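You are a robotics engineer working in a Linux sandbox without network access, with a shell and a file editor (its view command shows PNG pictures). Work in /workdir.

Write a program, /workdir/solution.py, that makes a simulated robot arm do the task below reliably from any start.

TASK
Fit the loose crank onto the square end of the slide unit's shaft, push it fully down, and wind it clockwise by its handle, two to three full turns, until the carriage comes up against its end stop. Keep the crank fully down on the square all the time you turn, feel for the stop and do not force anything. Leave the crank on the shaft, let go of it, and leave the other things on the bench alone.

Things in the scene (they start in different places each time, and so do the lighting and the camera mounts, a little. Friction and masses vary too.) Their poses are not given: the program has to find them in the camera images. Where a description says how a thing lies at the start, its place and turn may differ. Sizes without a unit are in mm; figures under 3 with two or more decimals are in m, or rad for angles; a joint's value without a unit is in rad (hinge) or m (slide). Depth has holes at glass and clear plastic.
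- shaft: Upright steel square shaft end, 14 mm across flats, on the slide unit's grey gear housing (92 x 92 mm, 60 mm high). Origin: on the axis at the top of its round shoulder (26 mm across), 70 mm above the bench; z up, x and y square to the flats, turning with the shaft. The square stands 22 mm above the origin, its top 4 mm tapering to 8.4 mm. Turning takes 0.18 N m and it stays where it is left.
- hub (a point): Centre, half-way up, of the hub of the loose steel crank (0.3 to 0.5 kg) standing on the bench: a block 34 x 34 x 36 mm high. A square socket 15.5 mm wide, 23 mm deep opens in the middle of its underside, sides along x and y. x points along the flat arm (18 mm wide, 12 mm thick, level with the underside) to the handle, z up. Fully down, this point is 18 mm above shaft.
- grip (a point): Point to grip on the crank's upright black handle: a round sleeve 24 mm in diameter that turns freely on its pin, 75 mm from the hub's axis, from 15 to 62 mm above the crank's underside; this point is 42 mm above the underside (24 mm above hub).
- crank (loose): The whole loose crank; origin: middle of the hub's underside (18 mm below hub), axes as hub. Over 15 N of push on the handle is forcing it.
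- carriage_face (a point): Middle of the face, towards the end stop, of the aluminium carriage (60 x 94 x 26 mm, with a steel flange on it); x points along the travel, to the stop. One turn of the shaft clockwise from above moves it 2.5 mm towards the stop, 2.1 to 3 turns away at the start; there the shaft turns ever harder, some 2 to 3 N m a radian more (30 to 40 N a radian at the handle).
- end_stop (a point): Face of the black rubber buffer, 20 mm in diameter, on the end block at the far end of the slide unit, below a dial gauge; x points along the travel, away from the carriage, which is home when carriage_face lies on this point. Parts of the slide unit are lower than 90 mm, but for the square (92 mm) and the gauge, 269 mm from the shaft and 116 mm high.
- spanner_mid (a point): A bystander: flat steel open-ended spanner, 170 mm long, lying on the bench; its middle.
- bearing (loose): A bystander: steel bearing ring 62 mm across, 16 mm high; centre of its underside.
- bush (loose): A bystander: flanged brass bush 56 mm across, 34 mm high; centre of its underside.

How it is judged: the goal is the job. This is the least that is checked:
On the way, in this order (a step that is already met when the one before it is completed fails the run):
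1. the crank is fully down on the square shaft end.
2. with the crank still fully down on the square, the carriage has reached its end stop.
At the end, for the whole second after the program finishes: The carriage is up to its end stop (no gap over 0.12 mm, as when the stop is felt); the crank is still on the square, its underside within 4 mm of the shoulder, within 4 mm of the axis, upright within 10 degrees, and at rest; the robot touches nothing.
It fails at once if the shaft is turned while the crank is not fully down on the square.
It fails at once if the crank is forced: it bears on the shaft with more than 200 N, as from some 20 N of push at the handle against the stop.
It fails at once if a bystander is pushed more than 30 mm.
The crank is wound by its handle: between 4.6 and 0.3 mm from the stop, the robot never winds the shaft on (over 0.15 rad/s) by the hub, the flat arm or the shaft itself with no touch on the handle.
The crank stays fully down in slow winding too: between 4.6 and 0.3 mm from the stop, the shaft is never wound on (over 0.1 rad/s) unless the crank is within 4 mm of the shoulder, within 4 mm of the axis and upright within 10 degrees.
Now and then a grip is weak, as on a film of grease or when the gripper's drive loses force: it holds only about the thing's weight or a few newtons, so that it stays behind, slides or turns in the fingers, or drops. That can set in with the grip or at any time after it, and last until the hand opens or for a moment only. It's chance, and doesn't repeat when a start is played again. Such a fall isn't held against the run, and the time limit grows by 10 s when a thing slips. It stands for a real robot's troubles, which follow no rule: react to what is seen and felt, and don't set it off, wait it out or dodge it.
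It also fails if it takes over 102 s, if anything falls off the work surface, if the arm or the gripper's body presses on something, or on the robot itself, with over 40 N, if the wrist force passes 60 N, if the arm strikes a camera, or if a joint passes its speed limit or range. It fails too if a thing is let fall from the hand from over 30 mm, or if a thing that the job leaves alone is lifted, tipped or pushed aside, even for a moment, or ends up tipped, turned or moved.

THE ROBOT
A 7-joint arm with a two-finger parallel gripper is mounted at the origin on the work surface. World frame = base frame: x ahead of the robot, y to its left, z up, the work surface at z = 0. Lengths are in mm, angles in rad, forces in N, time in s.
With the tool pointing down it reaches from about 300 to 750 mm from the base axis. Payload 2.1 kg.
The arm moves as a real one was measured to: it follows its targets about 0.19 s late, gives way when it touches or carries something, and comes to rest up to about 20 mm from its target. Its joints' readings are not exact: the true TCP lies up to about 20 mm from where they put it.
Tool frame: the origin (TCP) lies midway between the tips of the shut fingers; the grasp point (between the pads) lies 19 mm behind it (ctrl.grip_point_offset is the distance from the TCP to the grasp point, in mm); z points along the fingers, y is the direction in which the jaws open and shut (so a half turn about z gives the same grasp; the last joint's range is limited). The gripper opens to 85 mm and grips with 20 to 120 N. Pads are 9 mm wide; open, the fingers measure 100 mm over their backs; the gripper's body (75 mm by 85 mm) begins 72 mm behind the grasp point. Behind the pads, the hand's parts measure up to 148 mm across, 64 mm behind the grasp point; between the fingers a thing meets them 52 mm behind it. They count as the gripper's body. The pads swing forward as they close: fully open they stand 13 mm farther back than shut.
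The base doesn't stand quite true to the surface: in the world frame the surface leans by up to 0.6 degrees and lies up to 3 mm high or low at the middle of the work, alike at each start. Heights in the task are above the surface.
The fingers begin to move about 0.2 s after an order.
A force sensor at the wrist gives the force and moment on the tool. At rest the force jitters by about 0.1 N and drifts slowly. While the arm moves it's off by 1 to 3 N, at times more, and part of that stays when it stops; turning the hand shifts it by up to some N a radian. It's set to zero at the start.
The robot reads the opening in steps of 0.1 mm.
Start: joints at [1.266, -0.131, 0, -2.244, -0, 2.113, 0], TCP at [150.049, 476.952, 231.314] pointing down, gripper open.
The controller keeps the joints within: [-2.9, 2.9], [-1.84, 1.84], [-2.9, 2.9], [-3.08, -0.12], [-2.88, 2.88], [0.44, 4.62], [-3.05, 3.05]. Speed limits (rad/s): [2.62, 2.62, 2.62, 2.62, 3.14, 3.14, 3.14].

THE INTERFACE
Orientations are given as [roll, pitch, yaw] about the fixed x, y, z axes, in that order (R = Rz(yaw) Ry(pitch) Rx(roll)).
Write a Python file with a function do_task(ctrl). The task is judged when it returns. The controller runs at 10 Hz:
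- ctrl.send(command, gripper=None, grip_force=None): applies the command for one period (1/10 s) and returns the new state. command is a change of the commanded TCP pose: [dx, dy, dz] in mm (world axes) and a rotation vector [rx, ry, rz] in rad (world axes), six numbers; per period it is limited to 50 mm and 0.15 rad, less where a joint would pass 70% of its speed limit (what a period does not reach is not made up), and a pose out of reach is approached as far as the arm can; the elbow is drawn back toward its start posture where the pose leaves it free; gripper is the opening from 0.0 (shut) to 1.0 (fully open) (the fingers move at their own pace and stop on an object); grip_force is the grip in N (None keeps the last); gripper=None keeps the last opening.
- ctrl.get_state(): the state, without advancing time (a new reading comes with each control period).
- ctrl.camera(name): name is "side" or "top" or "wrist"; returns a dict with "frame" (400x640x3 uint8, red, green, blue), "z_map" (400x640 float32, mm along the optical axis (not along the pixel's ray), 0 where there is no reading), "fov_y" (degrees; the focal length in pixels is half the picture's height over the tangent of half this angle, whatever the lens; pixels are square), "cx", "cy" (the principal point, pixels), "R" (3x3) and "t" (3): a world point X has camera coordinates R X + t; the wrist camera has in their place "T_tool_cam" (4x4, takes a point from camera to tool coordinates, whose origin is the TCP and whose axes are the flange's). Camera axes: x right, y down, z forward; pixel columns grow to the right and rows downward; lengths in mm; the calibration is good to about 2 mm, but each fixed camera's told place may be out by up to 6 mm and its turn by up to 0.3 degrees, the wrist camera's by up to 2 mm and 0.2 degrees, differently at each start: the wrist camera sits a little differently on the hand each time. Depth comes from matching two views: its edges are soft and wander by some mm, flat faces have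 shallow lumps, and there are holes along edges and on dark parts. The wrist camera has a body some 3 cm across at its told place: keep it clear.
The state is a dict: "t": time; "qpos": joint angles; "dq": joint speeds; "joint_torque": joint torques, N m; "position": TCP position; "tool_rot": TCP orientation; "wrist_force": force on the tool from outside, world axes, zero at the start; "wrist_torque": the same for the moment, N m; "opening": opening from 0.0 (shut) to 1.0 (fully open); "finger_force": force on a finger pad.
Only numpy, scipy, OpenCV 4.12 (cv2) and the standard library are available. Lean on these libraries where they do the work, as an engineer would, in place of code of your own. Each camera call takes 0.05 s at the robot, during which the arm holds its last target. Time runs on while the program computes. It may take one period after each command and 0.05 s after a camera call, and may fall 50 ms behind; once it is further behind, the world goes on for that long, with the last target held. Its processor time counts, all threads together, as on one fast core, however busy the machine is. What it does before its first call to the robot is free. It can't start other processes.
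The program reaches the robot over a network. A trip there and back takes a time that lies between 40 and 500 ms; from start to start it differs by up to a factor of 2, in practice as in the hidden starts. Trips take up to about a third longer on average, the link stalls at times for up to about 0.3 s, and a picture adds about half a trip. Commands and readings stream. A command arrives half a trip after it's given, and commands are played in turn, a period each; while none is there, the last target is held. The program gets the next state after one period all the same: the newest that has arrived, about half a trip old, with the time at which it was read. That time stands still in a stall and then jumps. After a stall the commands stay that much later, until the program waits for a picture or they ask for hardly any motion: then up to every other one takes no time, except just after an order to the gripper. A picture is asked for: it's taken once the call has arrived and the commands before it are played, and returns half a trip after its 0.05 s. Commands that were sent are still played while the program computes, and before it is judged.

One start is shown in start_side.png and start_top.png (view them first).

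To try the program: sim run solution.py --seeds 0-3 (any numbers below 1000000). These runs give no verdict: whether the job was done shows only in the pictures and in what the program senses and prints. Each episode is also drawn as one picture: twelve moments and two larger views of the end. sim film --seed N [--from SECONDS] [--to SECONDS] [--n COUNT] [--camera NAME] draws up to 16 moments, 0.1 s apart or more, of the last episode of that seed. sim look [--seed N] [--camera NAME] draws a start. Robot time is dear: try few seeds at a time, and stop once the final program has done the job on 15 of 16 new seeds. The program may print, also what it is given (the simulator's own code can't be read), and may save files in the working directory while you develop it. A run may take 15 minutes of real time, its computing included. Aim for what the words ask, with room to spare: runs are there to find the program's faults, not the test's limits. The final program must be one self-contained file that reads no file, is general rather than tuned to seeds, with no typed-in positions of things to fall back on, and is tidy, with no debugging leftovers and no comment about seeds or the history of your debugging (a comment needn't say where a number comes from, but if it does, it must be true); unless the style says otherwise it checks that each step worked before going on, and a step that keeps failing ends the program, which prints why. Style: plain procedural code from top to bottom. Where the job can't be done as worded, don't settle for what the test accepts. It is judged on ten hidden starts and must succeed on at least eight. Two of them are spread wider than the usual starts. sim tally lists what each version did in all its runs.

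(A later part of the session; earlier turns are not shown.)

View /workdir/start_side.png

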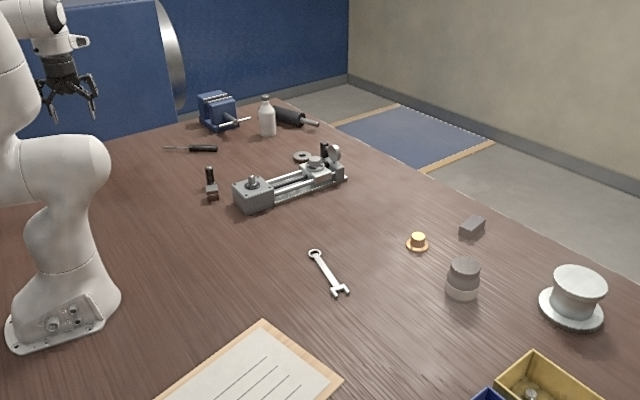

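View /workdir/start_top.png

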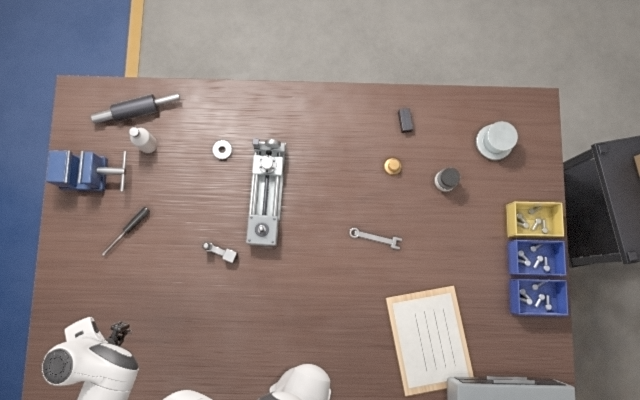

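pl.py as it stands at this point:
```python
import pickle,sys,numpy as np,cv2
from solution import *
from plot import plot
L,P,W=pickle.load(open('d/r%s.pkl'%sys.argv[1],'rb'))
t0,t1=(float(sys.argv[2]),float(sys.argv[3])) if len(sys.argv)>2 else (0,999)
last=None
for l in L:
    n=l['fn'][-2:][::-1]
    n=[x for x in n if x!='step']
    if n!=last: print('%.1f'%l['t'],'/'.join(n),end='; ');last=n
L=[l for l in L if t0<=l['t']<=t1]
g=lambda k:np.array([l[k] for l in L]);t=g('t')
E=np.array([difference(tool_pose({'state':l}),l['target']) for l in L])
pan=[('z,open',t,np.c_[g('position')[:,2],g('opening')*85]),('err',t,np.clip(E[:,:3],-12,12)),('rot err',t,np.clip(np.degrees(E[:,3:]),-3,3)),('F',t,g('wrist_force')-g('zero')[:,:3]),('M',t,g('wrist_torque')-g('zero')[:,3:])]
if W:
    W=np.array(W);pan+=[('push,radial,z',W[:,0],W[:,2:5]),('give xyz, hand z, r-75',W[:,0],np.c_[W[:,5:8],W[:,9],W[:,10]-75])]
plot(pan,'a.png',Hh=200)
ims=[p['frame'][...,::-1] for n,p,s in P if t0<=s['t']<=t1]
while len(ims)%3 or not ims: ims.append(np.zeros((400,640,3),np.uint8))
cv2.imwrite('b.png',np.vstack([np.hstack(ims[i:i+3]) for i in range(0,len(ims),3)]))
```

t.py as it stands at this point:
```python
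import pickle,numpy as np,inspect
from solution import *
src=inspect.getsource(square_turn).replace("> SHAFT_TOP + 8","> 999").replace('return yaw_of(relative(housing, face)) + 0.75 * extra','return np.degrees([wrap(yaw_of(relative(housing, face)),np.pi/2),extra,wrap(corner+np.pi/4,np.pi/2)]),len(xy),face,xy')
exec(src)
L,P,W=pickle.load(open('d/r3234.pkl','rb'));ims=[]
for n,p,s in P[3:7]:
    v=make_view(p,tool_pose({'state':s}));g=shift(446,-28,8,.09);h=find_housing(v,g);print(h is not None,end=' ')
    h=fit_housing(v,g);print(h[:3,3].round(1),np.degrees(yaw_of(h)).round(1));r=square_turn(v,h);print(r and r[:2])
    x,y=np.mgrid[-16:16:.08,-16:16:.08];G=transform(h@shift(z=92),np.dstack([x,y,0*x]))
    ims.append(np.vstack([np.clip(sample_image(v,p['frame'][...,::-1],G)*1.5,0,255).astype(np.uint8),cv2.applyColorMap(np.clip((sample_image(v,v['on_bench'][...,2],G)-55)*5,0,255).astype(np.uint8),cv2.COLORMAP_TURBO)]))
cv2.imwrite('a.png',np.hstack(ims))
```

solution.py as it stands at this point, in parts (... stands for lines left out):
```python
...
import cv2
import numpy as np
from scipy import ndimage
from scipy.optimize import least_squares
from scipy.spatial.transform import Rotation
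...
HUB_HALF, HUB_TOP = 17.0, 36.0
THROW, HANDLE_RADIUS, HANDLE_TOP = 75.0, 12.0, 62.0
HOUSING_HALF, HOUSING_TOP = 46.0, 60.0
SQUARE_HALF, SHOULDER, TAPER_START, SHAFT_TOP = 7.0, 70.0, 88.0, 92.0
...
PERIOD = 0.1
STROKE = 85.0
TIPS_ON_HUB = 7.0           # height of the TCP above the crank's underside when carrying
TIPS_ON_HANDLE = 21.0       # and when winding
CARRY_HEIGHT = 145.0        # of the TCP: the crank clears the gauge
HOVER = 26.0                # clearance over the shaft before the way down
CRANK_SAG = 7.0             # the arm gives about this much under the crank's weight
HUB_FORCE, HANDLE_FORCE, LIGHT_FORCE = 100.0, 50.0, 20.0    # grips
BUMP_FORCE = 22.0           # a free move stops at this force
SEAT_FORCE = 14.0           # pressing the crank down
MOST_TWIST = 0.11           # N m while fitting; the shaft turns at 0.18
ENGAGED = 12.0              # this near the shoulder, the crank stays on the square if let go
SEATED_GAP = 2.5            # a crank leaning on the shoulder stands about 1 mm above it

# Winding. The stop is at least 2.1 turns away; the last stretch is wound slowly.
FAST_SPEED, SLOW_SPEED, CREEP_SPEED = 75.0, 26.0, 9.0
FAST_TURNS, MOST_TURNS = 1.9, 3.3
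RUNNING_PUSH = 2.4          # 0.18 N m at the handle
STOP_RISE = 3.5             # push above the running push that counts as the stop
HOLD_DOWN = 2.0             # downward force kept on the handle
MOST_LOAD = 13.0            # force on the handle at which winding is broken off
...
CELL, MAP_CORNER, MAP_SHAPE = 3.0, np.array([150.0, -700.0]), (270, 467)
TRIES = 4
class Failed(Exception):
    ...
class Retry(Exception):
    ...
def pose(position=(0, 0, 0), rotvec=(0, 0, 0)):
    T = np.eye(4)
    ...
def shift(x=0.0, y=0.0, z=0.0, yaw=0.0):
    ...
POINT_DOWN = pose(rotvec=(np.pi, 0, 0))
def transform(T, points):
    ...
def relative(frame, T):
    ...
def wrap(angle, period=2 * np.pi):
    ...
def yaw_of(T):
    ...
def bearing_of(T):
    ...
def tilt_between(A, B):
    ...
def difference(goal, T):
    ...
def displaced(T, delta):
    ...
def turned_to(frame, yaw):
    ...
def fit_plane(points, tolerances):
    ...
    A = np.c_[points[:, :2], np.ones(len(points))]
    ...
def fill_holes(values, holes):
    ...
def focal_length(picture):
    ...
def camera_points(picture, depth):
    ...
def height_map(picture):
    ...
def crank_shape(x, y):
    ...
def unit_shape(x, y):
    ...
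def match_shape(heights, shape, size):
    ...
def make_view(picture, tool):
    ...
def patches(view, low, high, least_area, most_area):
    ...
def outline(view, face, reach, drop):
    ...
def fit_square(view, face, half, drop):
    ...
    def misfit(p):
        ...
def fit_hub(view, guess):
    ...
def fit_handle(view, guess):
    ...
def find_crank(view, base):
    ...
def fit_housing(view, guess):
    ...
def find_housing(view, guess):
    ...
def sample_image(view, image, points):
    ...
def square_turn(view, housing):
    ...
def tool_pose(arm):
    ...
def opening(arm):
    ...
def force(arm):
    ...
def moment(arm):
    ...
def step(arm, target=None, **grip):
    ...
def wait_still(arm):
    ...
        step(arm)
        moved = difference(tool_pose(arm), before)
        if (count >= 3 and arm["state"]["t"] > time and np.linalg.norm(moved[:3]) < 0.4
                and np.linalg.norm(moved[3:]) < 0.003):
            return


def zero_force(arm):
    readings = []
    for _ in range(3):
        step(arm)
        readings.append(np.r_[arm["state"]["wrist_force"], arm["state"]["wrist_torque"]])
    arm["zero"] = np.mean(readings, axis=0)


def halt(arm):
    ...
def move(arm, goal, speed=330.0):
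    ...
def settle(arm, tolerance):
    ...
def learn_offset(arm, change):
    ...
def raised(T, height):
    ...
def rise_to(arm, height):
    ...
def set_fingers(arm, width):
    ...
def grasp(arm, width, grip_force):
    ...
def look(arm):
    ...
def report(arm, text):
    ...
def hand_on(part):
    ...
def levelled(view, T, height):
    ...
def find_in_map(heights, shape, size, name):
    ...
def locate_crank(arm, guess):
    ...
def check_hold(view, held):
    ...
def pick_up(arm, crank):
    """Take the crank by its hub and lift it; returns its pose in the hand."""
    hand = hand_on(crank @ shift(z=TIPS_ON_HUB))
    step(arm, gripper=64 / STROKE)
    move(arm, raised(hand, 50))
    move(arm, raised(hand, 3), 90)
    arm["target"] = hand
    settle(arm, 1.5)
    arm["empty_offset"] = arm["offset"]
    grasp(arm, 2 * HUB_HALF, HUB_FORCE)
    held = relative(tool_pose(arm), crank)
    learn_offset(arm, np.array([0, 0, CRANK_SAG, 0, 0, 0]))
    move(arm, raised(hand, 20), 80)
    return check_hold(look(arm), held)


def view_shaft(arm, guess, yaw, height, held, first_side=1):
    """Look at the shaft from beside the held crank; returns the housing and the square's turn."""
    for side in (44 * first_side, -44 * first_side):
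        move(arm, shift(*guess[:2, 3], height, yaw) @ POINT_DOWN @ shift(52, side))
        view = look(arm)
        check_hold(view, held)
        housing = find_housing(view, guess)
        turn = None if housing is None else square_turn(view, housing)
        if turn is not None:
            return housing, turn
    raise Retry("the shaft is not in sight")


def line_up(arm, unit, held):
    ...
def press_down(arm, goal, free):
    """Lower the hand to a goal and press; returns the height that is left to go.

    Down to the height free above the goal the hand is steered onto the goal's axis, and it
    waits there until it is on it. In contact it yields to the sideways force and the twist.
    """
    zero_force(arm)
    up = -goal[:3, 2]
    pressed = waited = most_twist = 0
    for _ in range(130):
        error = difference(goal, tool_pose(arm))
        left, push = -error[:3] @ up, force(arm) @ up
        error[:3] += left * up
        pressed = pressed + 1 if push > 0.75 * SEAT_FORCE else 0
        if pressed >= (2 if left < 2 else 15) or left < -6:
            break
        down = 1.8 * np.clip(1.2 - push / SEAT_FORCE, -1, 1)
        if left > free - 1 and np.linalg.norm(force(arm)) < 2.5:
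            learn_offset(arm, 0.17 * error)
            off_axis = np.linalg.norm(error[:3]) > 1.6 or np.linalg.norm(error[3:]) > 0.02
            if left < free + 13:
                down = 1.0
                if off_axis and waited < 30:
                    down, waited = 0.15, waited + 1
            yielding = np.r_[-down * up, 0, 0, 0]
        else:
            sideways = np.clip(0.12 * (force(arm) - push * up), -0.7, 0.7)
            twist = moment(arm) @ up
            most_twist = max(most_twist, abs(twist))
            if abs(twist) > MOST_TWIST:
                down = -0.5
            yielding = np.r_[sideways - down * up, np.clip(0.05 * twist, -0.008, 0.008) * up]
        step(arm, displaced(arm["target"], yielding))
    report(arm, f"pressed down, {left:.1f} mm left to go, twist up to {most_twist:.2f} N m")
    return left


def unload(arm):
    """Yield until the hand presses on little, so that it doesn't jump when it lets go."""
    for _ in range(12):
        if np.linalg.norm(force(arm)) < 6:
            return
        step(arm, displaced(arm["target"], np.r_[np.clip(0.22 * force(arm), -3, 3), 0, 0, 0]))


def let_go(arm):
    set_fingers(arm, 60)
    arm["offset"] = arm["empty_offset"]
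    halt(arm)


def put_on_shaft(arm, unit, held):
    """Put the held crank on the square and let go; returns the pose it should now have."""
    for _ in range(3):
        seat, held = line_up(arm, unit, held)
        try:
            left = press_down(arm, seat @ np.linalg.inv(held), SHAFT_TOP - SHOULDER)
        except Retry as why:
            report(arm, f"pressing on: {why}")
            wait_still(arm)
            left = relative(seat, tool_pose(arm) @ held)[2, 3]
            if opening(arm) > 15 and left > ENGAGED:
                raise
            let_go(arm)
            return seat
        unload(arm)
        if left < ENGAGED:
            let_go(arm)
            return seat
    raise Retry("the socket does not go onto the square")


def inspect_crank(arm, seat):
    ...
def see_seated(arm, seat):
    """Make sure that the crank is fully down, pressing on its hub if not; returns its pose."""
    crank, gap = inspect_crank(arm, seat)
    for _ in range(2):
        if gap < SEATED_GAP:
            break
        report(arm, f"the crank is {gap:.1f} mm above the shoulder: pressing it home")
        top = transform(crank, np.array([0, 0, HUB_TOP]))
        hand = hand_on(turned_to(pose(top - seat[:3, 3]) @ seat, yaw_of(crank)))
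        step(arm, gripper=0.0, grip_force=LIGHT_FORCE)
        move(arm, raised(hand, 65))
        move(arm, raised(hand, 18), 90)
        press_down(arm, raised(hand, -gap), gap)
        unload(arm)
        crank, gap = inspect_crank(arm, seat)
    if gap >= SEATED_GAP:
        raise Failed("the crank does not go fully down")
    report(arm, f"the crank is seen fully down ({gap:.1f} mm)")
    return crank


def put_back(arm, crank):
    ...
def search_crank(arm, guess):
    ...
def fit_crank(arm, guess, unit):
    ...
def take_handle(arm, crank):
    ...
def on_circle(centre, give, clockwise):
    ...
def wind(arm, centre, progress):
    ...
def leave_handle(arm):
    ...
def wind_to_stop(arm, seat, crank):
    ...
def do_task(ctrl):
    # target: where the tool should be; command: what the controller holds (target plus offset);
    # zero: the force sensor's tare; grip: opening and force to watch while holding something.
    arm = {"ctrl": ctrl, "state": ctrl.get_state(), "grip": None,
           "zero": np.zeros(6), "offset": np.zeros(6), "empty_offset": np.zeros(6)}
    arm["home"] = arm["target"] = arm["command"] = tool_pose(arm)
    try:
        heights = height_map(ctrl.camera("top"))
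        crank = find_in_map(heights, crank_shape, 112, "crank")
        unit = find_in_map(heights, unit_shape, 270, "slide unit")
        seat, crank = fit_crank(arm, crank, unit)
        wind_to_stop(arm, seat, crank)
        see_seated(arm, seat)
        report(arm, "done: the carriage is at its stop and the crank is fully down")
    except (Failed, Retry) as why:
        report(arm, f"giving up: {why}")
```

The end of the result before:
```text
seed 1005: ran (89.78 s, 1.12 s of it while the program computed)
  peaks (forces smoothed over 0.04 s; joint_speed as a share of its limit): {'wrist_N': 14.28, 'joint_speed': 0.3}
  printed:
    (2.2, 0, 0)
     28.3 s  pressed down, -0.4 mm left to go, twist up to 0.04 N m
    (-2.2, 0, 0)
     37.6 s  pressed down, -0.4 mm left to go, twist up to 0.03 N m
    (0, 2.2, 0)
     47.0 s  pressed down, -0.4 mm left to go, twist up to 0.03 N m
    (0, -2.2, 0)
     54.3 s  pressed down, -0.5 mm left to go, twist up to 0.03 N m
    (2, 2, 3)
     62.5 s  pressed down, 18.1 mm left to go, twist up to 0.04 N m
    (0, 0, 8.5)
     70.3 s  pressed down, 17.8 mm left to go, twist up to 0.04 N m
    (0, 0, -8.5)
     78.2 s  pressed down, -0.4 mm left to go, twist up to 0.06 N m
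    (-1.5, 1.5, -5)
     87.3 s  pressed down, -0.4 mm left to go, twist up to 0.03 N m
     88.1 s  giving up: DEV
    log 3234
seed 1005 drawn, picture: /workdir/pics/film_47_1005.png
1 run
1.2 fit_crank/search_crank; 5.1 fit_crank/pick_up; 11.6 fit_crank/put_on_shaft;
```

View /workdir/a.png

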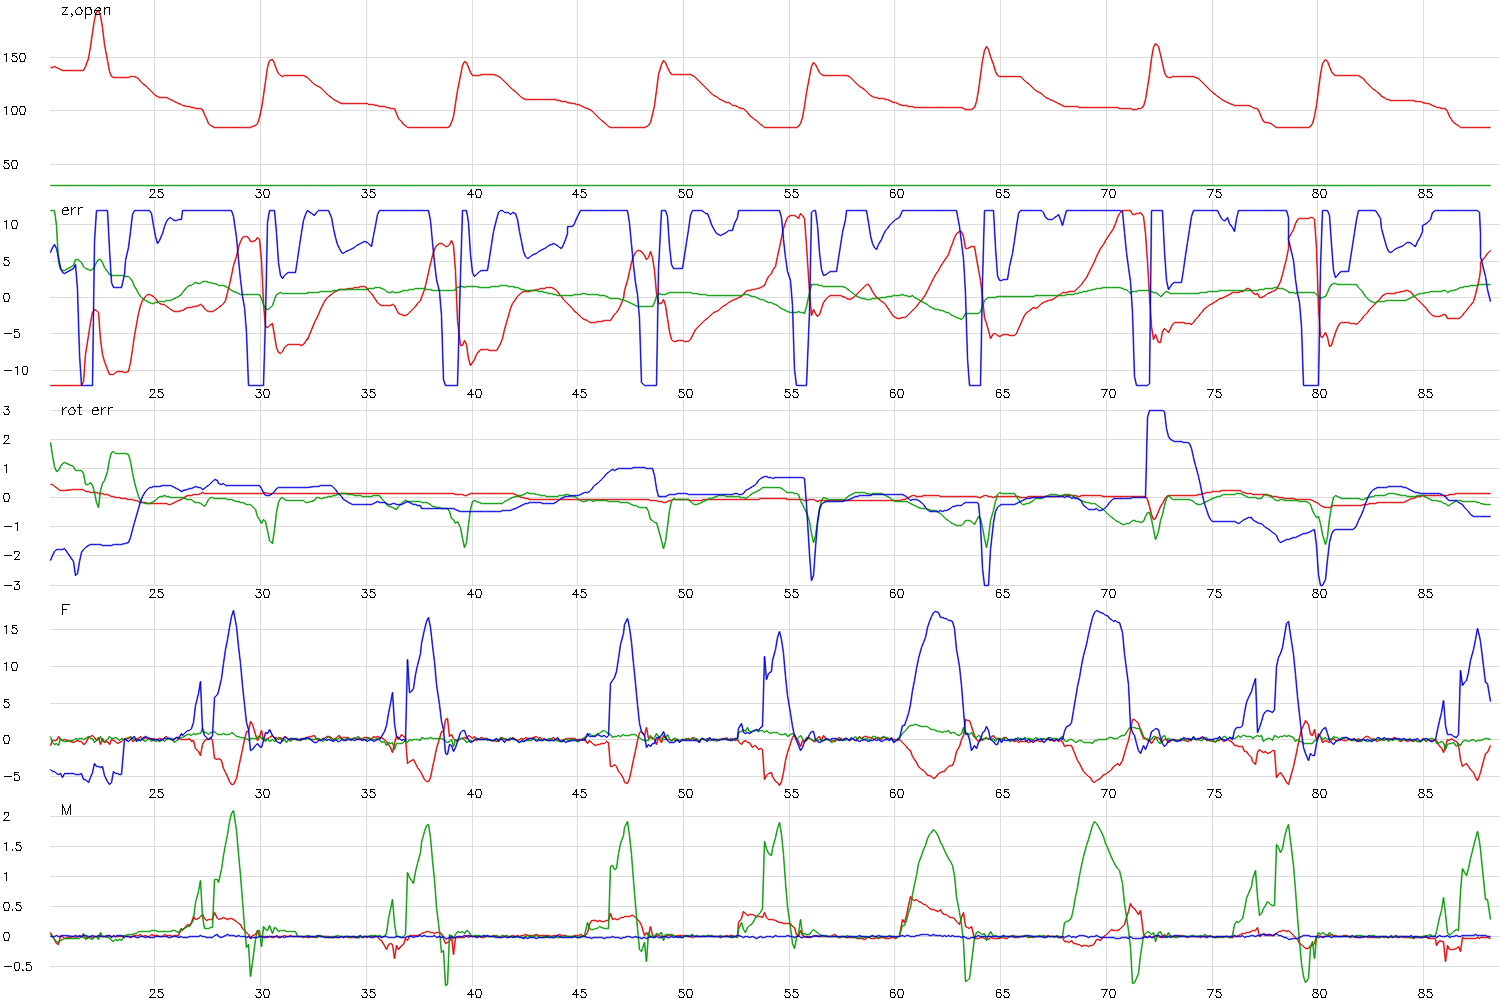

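```bash
cd /workdir; python3 - <<'E'
s=open('solution.py').read()
def rep(a,b):
    global s
    assert a in s,a
    s=s.replace(a,b)
rep('''    zero_force(arm)
    up = -goal[:3, 2]
''','''    up = -goal[:3, 2]
''')
rep("(2 if left < 2 else 15)","(2 if left < 2 else 6)")
rep('''        press_down(arm, raised(hand, -gap), gap)''','''        zero_force(arm)
        press_down(arm, raised(hand, -gap), gap)''')
rep("def unload(arm):",'''def wiggle_in(arm, goal):
    """Work a socket that has caught on the taper loose; returns whether it slid on.

    Under a light push the hand circles, and then also turns slowly a little each way.
    """
    up = -goal[:3, 2]
    middle = arm["target"]
    yaws = np.radians(6) * np.r_[np.zeros(16), np.sin(np.linspace(0, 2 * np.pi, 60))]
    for count, yaw in enumerate(yaws):
        if -difference(goal, tool_pose(arm))[:3] @ up < TAPER_START - SHOULDER - 2.5:
            step(arm, middle @ shift(yaw=yaws[max(count - 4, 0)]))
            return True
        if abs(moment(arm) @ up) > MOST_TWIST:
            break
        push = force(arm) @ up
        yielding = 0.06 * (force(arm) - push * up) + 0.16 * (push - WIGGLE_PUSH) * up
        middle = displaced(middle, np.r_[np.clip(yielding, -2, 2), 0, 0, 0])
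        phase = 2 * np.pi * count / 11
        step(arm, middle @ shift(4.5 * np.cos(phase), 4.5 * np.sin(phase), yaw=yaw))
    step(arm, middle)
    return False


def press_on(arm, goal):
    """Press the held crank onto the square; returns the height that is left to go."""
    zero_force(arm)
    left = press_down(arm, goal, SHAFT_TOP - SHOULDER)
    if left > ENGAGED and wiggle_in(arm, goal):
        left = press_down(arm, goal, SHAFT_TOP - SHOULDER)
    return left


def unload(arm):''')
rep("left = press_down(arm, seat @ np.linalg.inv(held), SHAFT_TOP - SHOULDER)","left = press_on(arm, seat @ np.linalg.inv(held))")
rep("MOST_TWIST = 0.11 ","WIGGLE_PUSH = 5.0           # and while working it loose on the taper\nMOST_TWIST = 0.11 ")
rep('''    arm["empty_offset"] = arm["offset"]\n''','')
rep('''    return check_hold(look(arm), held)
''','''    held = check_hold(look(arm), held)
    arm["offset"] = np.array([0, 0, CRANK_SAG, 0, 0, 0])    # the rest held only at this spot
    return held
''')
rep('''arm["offset"] = arm["empty_offset"]''','''arm["offset"] = np.zeros(6)''')
rep(''', "empty_offset": np.zeros(6)''','')
rep("(44 * first_side, -44 * first_side)","(48 * first_side, -48 * first_side)")
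open('solution.py','w').write(s)
E
cat solution.py wrap.py > devf.py; cat >> devf.py <<'E'
def put_on_shaft(arm,unit,held):
    seat,held=line_up(arm,unit,held)
    for e in ((2,2,3),(0,0,9),(2.5,2.5,4),(0,0,-11),(-2,2,5),(2,-2,5)):
        g=seat@shift(e[0],e[1],0,np.radians(e[2]))@np.linalg.inv(held)
        move(arm,raised(arm['target'],50),100);move(arm,raised(g,40));wait_still(arm);print(e);press_on(arm,g);unload(arm)
        if arm['state']['t']>88:break
    raise Failed('DEV')
E
sim run devf.py --seeds 1005 | tee o.txt; python3 pl.py 3234 15 102
```

View /workdir/a.png

```text
seed 1005: ran (92.67 s, 1.24 s of it while the program computed)
  peaks (forces smoothed over 0.04 s; joint_speed as a share of its limit): {'wrist_N': 17.5, 'joint_speed': 0.3}
  printed:
     10.5 s  fitting: the grip is giving way
    (2, 2, 3)
     33.9 s  pressed down, 20.7 mm left to go, twist up to 0.08 N m
     39.8 s  pressed down, -0.0 mm left to go, twist up to 0.04 N m
    (0, 0, 9)
     49.6 s  pressed down, 0.1 mm left to go, twist up to 0.05 N m
    (2.5, 2.5, 4)
     57.1 s  pressed down, 21.5 mm left to go, twist up to 0.06 N m
    (0, 0, -11)
     70.9 s  pressed down, 17.7 mm left to go, twist up to 0.09 N m
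    (-2, 2, 5)
     79.2 s  pressed down, -0.1 mm left to go, twist up to 0.02 N m
    (2, -2, 5)
     87.3 s  pressed down, 18.1 mm left to go, twist up to 0.07 N m
     90.1 s  pressed down, 0.1 mm left to go, twist up to 0.03 N m
     91.1 s  giving up: DEV
    log 3234
seed 1005 drawn, picture: /workdir/pics/film_48_1005.png
1 run
1.2 fit_crank/search_crank; 5.1 fit_crank/pick_up; 10.6 fit_crank/put_back; 14.0 fit_crank/search_crank; 15.5 fit_crank/pick_up; 22.1 fit_crank/put_on_shaft;
```

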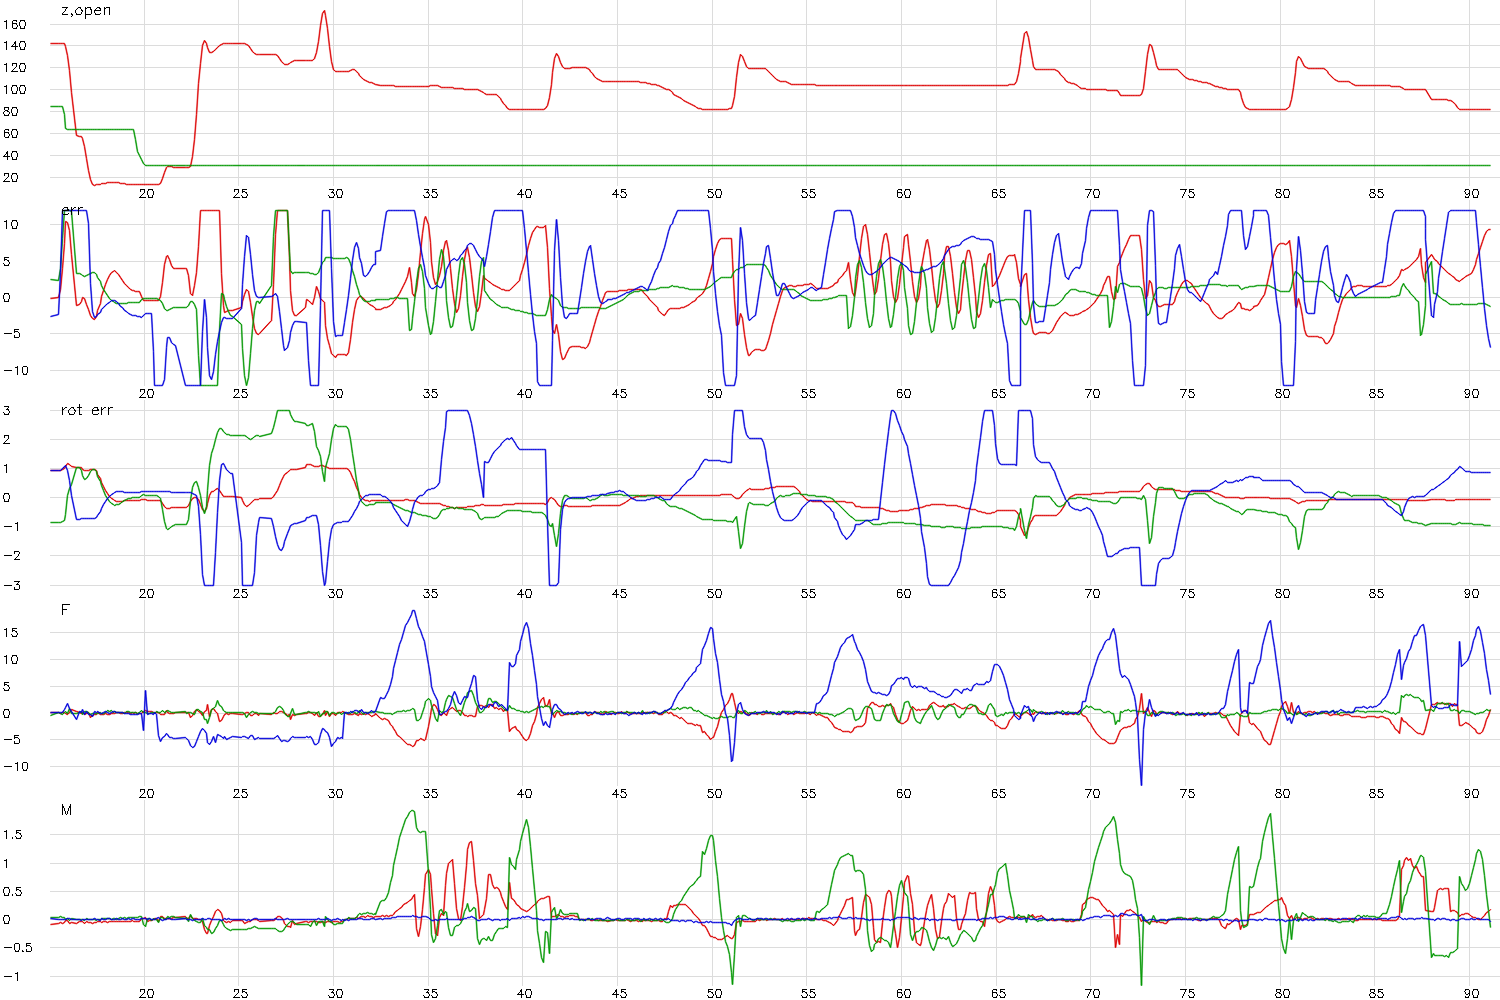

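```bash
cd /workdir; python3 - <<'E'
s=open('solution.py').read()
a="    if left > ENGAGED and wiggle_in(arm, goal):"
assert a in s
s=s.replace(a,"    on_taper = ENGAGED < left < SHAFT_TOP - SHOULDER - 0.7\n    if on_taper and wiggle_in(arm, goal):")
open('solution.py','w').write(s)
E
cat > t.py <<'E'
import pickle,glob,numpy as np
from solution import *
np.set_printoptions(precision=1,suppress=True)
for f in sorted(glob.glob('d/r*.pkl')):
    L,P,W=pickle.load(open(f,'rb'));w=[l for l in L if 'press_down' in l['fn'] and 'put_on_shaft' in l['fn']]
    if len(w)<40 or '3234' in f: continue
    g=w[0]['target'];e=np.array([relative(g,tool_pose({'state':l}))[:3,3] for l in w]);F=np.array([np.linalg.norm(l['wrist_force']-l['zero'][:3]) for l in w])
    m=(e[:,2]>e[-1,2]-15)&(e[:,2]<e[-1,2]-2);t=(e[:,2]>e[-1,2]-23)&(e[:,2]<e[-1,2]-2)
    if m.any():print(f,e[m,:2].mean(0),F[t].max().round(1))
E
python3 t.py; sim run solution.py --seeds 2000-2007 | grep -v drawn
```

```text
d/r0116.pkl [-2.8 -0.5] 1.3
d/r1369.pkl [-1.7 -0.5] 1.2
d/r2753.pkl [ 1.4 -0.5] 2.6
d/r3194.pkl [-0.1  0.8] 0.5
d/r3313.pkl [1.7 0.5] 0.4
d/r3418.pkl [-0.1 -0.7] 1.5
d/r3599.pkl [ 0.7 -0.5] 11.8
d/r4147.pkl [ 0.3 -0.8] 2.4
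d/r4401.pkl [-0.2 -1.4] 1.9
d/r4468.pkl [ 0.4 -0.2] 1.1
d/r6231.pkl [0.3 0.3] 1.0
d/r6648.pkl [ 0.2 -1. ] 2.2
d/r6759.pkl [ 1.3 -0.3] 1.9
d/r7037.pkl [ 1.7 -0.6] 19.1
d/r7125.pkl [ 0.7 -1. ] 12.1
d/r7634.pkl [-0.2  0.6] 0.4
d/r8540.pkl [0.7 0.3] 2.8
seed 2000: ran (69.49 s, 1.23 s of it while the program computed)
  peaks (forces smoothed over 0.04 s; joint_speed as a share of its limit): {'wrist_N': 12.89, 'joint_speed': 0.4}
  printed:
     25.9 s  pressed down, -0.3 mm left to go, twist up to 0.05 N m
     30.0 s  the crank is seen fully down (-0.1 mm)
     63.2 s  stop felt after 2.53 turns, at 8.6 N
     68.1 s  the crank is seen fully down (0.1 mm)
     68.1 s  done: the carriage is at its stop and the crank is fully down
seed 2001: ran (61.34 s, 1.22 s of it while the program computed)
  peaks (forces smoothed over 0.04 s; joint_speed as a share of its limit): {'wrist_N': 12.11, 'joint_speed': 0.42}
  printed:
     21.4 s  pressed down, -0.2 mm left to go, twist up to 0.04 N m
     25.1 s  the crank is seen fully down (1.1 mm)
     55.7 s  stop felt after 2.42 turns, at 7.7 N
     60.0 s  the crank is seen fully down (-0.1 mm)
     60.0 s  done: the carriage is at its stop and the crank is fully down
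seed 2002: ran (63.47 s, 1.16 s of it while the program computed)
  peaks (forces smoothed over 0.04 s; joint_speed as a share of its limit): {'wrist_N': 11.29, 'joint_speed': 0.39}
  printed:
     20.6 s  pressed down, 0.3 mm left to go, twist up to 0.02 N m
     24.1 s  the crank is seen fully down (1.2 mm)
     57.3 s  stop felt after 2.55 turns, at 8.7 N
     62.1 s  the crank is seen fully down (0.4 mm)
     62.1 s  done: the carriage is at its stop and the crank is fully down
seed 2003: ran (71.35 s, 1.17 s of it while the program computed)
  peaks (forces smoothed over 0.04 s; joint_speed as a share of its limit): {'wrist_N': 12.08, 'joint_speed': 0.42}
  printed:
     25.9 s  pressed down, -0.2 mm left to go, twist up to 0.02 N m
     29.3 s  the crank is seen fully down (0.1 mm)
     65.6 s  stop felt after 2.73 turns, at 7.4 N
     70.0 s  the crank is seen fully down (0.0 mm)
     70.0 s  done: the carriage is at its stop and the crank is fully down
seed 2004: ran (60.9 s, 0.96 s of it while the program computed)
  peaks (forces smoothed over 0.04 s; joint_speed as a share of its limit): {'wrist_N': 11.38, 'joint_speed': 0.41}
  printed:
     22.3 s  pressed down, -0.2 mm left to go, twist up to 0.02 N m
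     26.0 s  the crank is seen fully down (0.7 mm)
     55.0 s  stop felt after 2.33 turns, at 7.1 N
     59.5 s  the crank is seen fully down (0.1 mm)
     59.5 s  done: the carriage is at its stop and the crank is fully down
seed 2005: ran (65.82 s, 1.02 s of it while the program computed)
  peaks (forces smoothed over 0.04 s; joint_speed as a share of its limit): {'wrist_N': 12.4, 'joint_speed': 0.41}
  printed:
     24.7 s  pressed down, -0.1 mm left to go, twist up to 0.04 N m
     28.7 s  the crank is seen fully down (0.2 mm)
     60.5 s  stop felt after 2.49 turns, at 7.2 N
     64.5 s  the crank is seen fully down (0.1 mm)
     64.5 s  done: the carriage is at its stop and the crank is fully down
seed 2006: ran (63.92 s, 0.93 s of it while the program computed)
  peaks (forces smoothed over 0.04 s; joint_speed as a share of its limit): {'wrist_N': 10.04, 'joint_speed': 0.38}
  printed:
     24.8 s  pressed down, -0.1 mm left to go, twist up to 0.05 N m
     28.2 s  the crank is seen fully down (1.1 mm)
     58.0 s  stop felt after 2.38 turns, at 8.1 N
     62.6 s  the crank is seen fully down (0.1 mm)
     62.6 s  done: the carriage is at its stop and the crank is fully down
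seed 2007: ran (63.78 s, 0.83 s of it while the program computed)
  peaks (forces smoothed over 0.04 s; joint_speed as a share of its limit): {'wrist_N': 11.56, 'joint_speed': 0.42}
  printed:
     24.4 s  pressed down, 0.4 mm left to go, twist up to 0.06 N m
     28.0 s  the crank is seen fully down (1.3 mm)
     58.2 s  stop felt after 2.39 turns, at 7.5 N
     62.4 s  the crank is seen fully down (0.7 mm)
     62.4 s  done: the carriage is at its stop and the crank is fully down
8 run
```

```bash
cd /workdir; sim run solution.py --seeds 2008-2015
```

```text
seed 2008: ran (64.4 s, 1.18 s of it while the program computed)
  peaks (forces smoothed over 0.04 s; joint_speed as a share of its limit): {'wrist_N': 13.65, 'joint_speed': 0.36}
  printed:
     21.0 s  pressed down, -0.3 mm left to go, twist up to 0.04 N m
     25.2 s  the crank is seen fully down (-0.0 mm)
     58.3 s  stop felt after 2.53 turns, at 7.8 N
     63.0 s  the crank is seen fully down (-0.1 mm)
     63.0 s  done: the carriage is at its stop and the crank is fully down
seed 2009: ran (67.1 s, 1.17 s of it while the program computed)
  peaks (forces smoothed over 0.04 s; joint_speed as a share of its limit): {'wrist_N': 10.69, 'joint_speed': 0.43}
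  printed:
     21.8 s  pressed down, 0.0 mm left to go, twist up to 0.03 N m
     25.4 s  the crank is seen fully down (1.0 mm)
     61.3 s  stop felt after 2.70 turns, at 8.0 N
     65.7 s  the crank is seen fully down (0.1 mm)
     65.7 s  done: the carriage is at its stop and the crank is fully down
seed 2010: ran (72.2 s, 1.15 s of it while the program computed)
  peaks (forces smoothed over 0.04 s; joint_speed as a share of its limit): {'wrist_N': 14.75, 'joint_speed': 0.41}
  printed:
     25.0 s  pressed down, 17.8 mm left to go, twist up to 0.03 N m
     27.0 s  pressed down, -0.1 mm left to go, twist up to 0.07 N m
     30.6 s  the crank is seen fully down (1.1 mm)
     65.7 s  stop felt after 2.64 turns, at 9.3 N
     70.8 s  the crank is seen fully down (0.1 mm)
     70.8 s  done: the carriage is at its stop and the crank is fully down
seed 2011: ran (63.94 s, 1.17 s of it while the program computed)
  peaks (forces smoothed over 0.04 s; joint_speed as a share of its limit): {'wrist_N': 12.42, 'joint_speed': 0.4}
  printed:
     24.9 s  pressed down, 0.2 mm left to go, twist up to 0.02 N m
     28.8 s  the crank is seen fully down (1.0 mm)
     57.9 s  stop felt after 2.33 turns, at 7.2 N
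     62.5 s  the crank is seen fully down (0.3 mm)
     62.5 s  done: the carriage is at its stop and the crank is fully down
seed 2012: ran (70.34 s, 0.97 s of it while the program computed)
  peaks (forces smoothed over 0.04 s; joint_speed as a share of its limit): {'wrist_N': 12.63, 'joint_speed': 0.37}
  printed:
     20.6 s  pressed down, 0.5 mm left to go, twist up to 0.02 N m
     24.1 s  the crank is seen fully down (1.2 mm)
     64.6 s  stop felt after 2.96 turns, at 8.4 N
     69.0 s  the crank is seen fully down (0.6 mm)
     69.0 s  done: the carriage is at its stop and the crank is fully down
seed 2013: ran (66.67 s, 1.11 s of it while the program computed)
  peaks (forces smoothed over 0.04 s; joint_speed as a share of its limit): {'wrist_N': 11.34, 'joint_speed': 0.35}
  printed:
     19.4 s  pressed down, -0.8 mm left to go, twist up to 0.03 N m
     22.9 s  the crank is seen fully down (0.5 mm)
     60.8 s  stop felt after 2.80 turns, at 10.1 N
     65.3 s  the crank is seen fully down (-0.4 mm)
     65.3 s  done: the carriage is at its stop and the crank is fully down
seed 2014: ran (72.28 s, 0.9 s of it while the program computed)
  peaks (forces smoothed over 0.04 s; joint_speed as a share of its limit): {'wrist_N': 12.09, 'joint_speed': 0.39}
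  printed:
     26.1 s  pressed down, -0.2 mm left to go, twist up to 0.01 N m
     30.1 s  the crank is seen fully down (0.4 mm)
     66.3 s  stop felt after 2.69 turns, at 7.7 N
     70.9 s  the crank is seen fully down (0.2 mm)
     70.9 s  done: the carriage is at its stop and the crank is fully down
seed 2015: ran (65.37 s, 1.05 s of it while the program computed)
  peaks (forces smoothed over 0.04 s; joint_speed as a share of its limit): {'wrist_N': 11.15, 'joint_speed': 0.35}
  printed:
     24.0 s  pressed down, -0.5 mm left to go, twist up to 0.03 N m
     27.5 s  the crank is seen fully down (-0.0 mm)
     59.0 s  stop felt after 2.45 turns, at 7.7 N
     64.0 s  the crank is seen fully down (-0.2 mm)
     64.0 s  done: the carriage is at its stop and the crank is fully down
seed 2008 drawn, picture: /workdir/pics/film_64_2008.png
seed 2009 drawn, picture: /workdir/pics/film_64_2009.png
seed 2010 drawn, picture: /workdir/pics/film_64_2010.png
seed 2011 drawn, picture: /workdir/pics/film_64_2011.png
seed 2012 drawn, picture: /workdir/pics/film_64_2012.png
seed 2013 drawn, picture: /workdir/pics/film_64_2013.png
seed 2014 drawn, picture: /workdir/pics/film_64_2014.png
seed 2015 drawn, picture: /workdir/pics/film_64_2015.png
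8 run
```

```bash
cd /workdir; python3 - <<'E'
import cv2,glob,numpy as np
ims=[cv2.resize(cv2.imread(glob.glob('pics/film_*_%d.png'%s)[0])[675:],None,fx=.53,fy=.53,interpolation=cv2.INTER_AREA) for s in range(2000,2016)]
ims+=[ims[0]*0]*2
cv2.imwrite('a.png',np.vstack([np.hstack(ims[i:i+3]) for i in range(0,18,3)]))
E
sim tally | tail -25; grep -n -i -e 'print' -e seed -e 'open(' solution.py; wc -l solution.py; for n in $(grep -oE '^[A-Z_, ]+ =' solution.py | tr -d ',='); do [ $(grep -c "\b$n\b" solution.py) -lt 2 ] && echo unused $n; done
```

View /workdir/a.png

View /workdir/pics/film_64_2010.png

```text
versions 1-2: 10 runs
version 3, dev.py: 2 runs, on seeds 0-1; peak wrist force 8 N, highest fall 0 mm, largest shift of a thing to be left alone 0 mm
version 4, dev.py: 2 runs, on seeds 0-1; peak wrist force 14 N, highest fall 0 mm, largest shift of a thing to be left alone 0 mm
version 5, dev.py: 4 runs, on seeds 1-4; peak wrist force 13 N, highest fall 0 mm, largest shift of a thing to be left alone 0 mm
version 6, dev.py: 8 runs, on seeds 5-12; peak wrist force 16 N, highest fall 2 mm, largest shift of a thing to be left alone 0 mm
version 7, devf.py: 6 runs, on seeds 13-18; peak wrist force 9 N, highest fall 49 mm, largest shift of a thing to be left alone 0 mm
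version 8, devf.py: 4 runs, on seeds 13-16; peak wrist force 12 N, highest fall 2 mm, largest shift of a thing to be left alone 0 mm
version 9, devf.py: 1 runs, on seeds 19; peak wrist force 16 N, highest fall 0 mm, largest shift of a thing to be left alone 0 mm
version 10, solution.py: 8 runs, on seeds 1000-1007; peak wrist force 15 N, highest fall 0 mm, largest shift of a thing to be left alone 0 mm
version 11, dev.py: 1 runs, on seeds 1005; peak wrist force 14 N, highest fall 0 mm, largest shift of a thing to be left alone 0 mm
version 12, devf.py: 1 runs, on seeds 1005; peak wrist force 14 N, highest fall 0 mm, largest shift of a thing to be left alone 0 mm
version 13, devf.py: 1 runs, on seeds 1005; peak wrist force 18 N, highest fall 0 mm, largest shift of a thing to be left alone 0 mm
version 14, solution.py as it stands: 16 runs, on seeds 2000-2015; peak wrist force 15 N, highest fall 0 mm, largest shift of a thing to be left alone 0 mm
479:    print(f"{arm['state']['t']:5.1f} s  {text}")
896 solution.py
```

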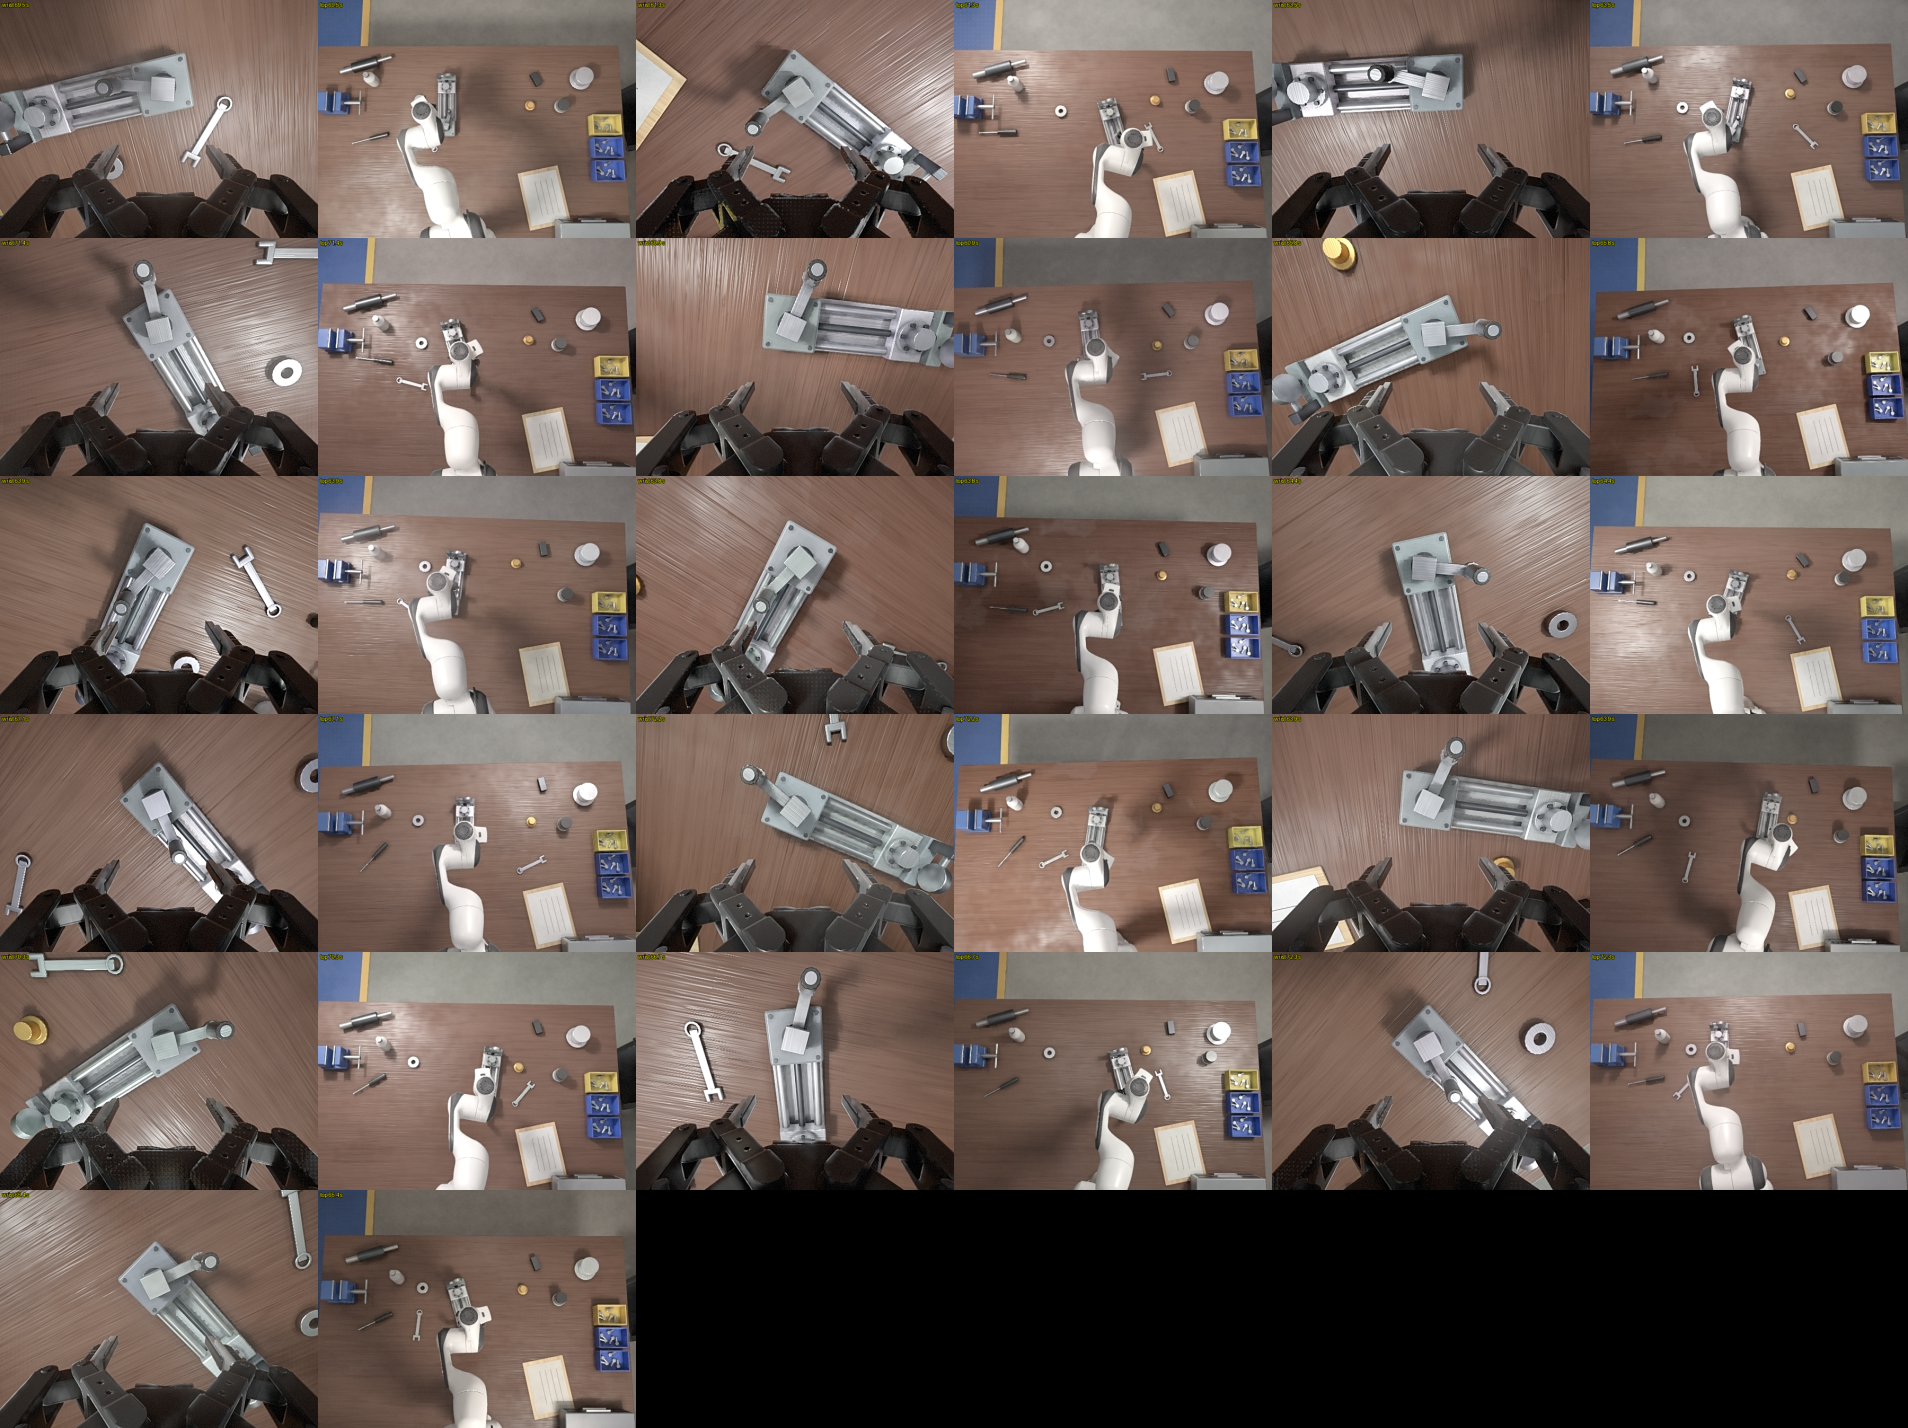

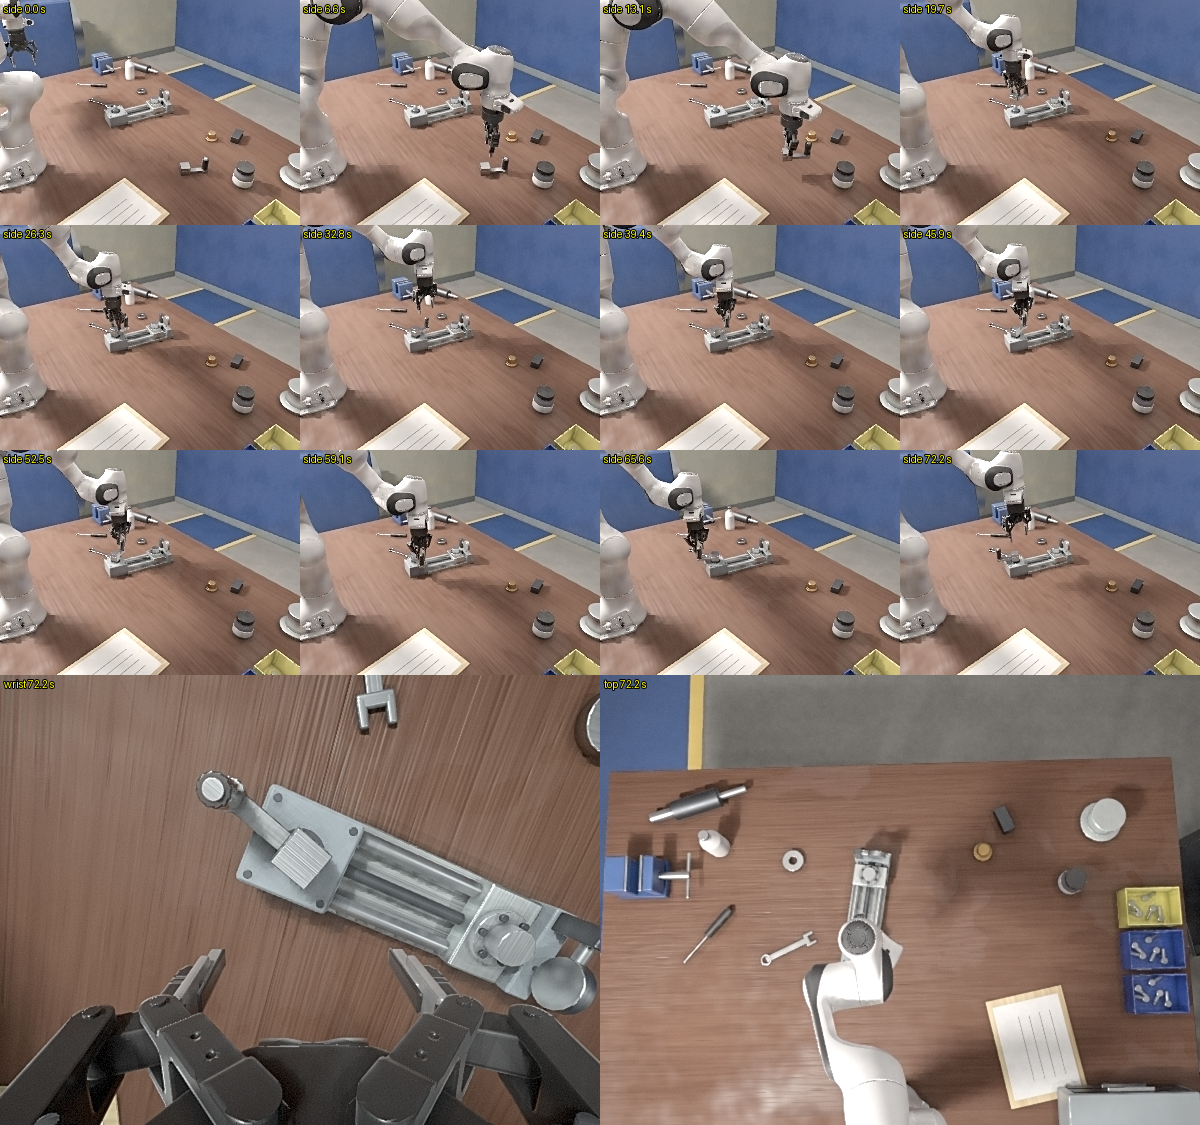

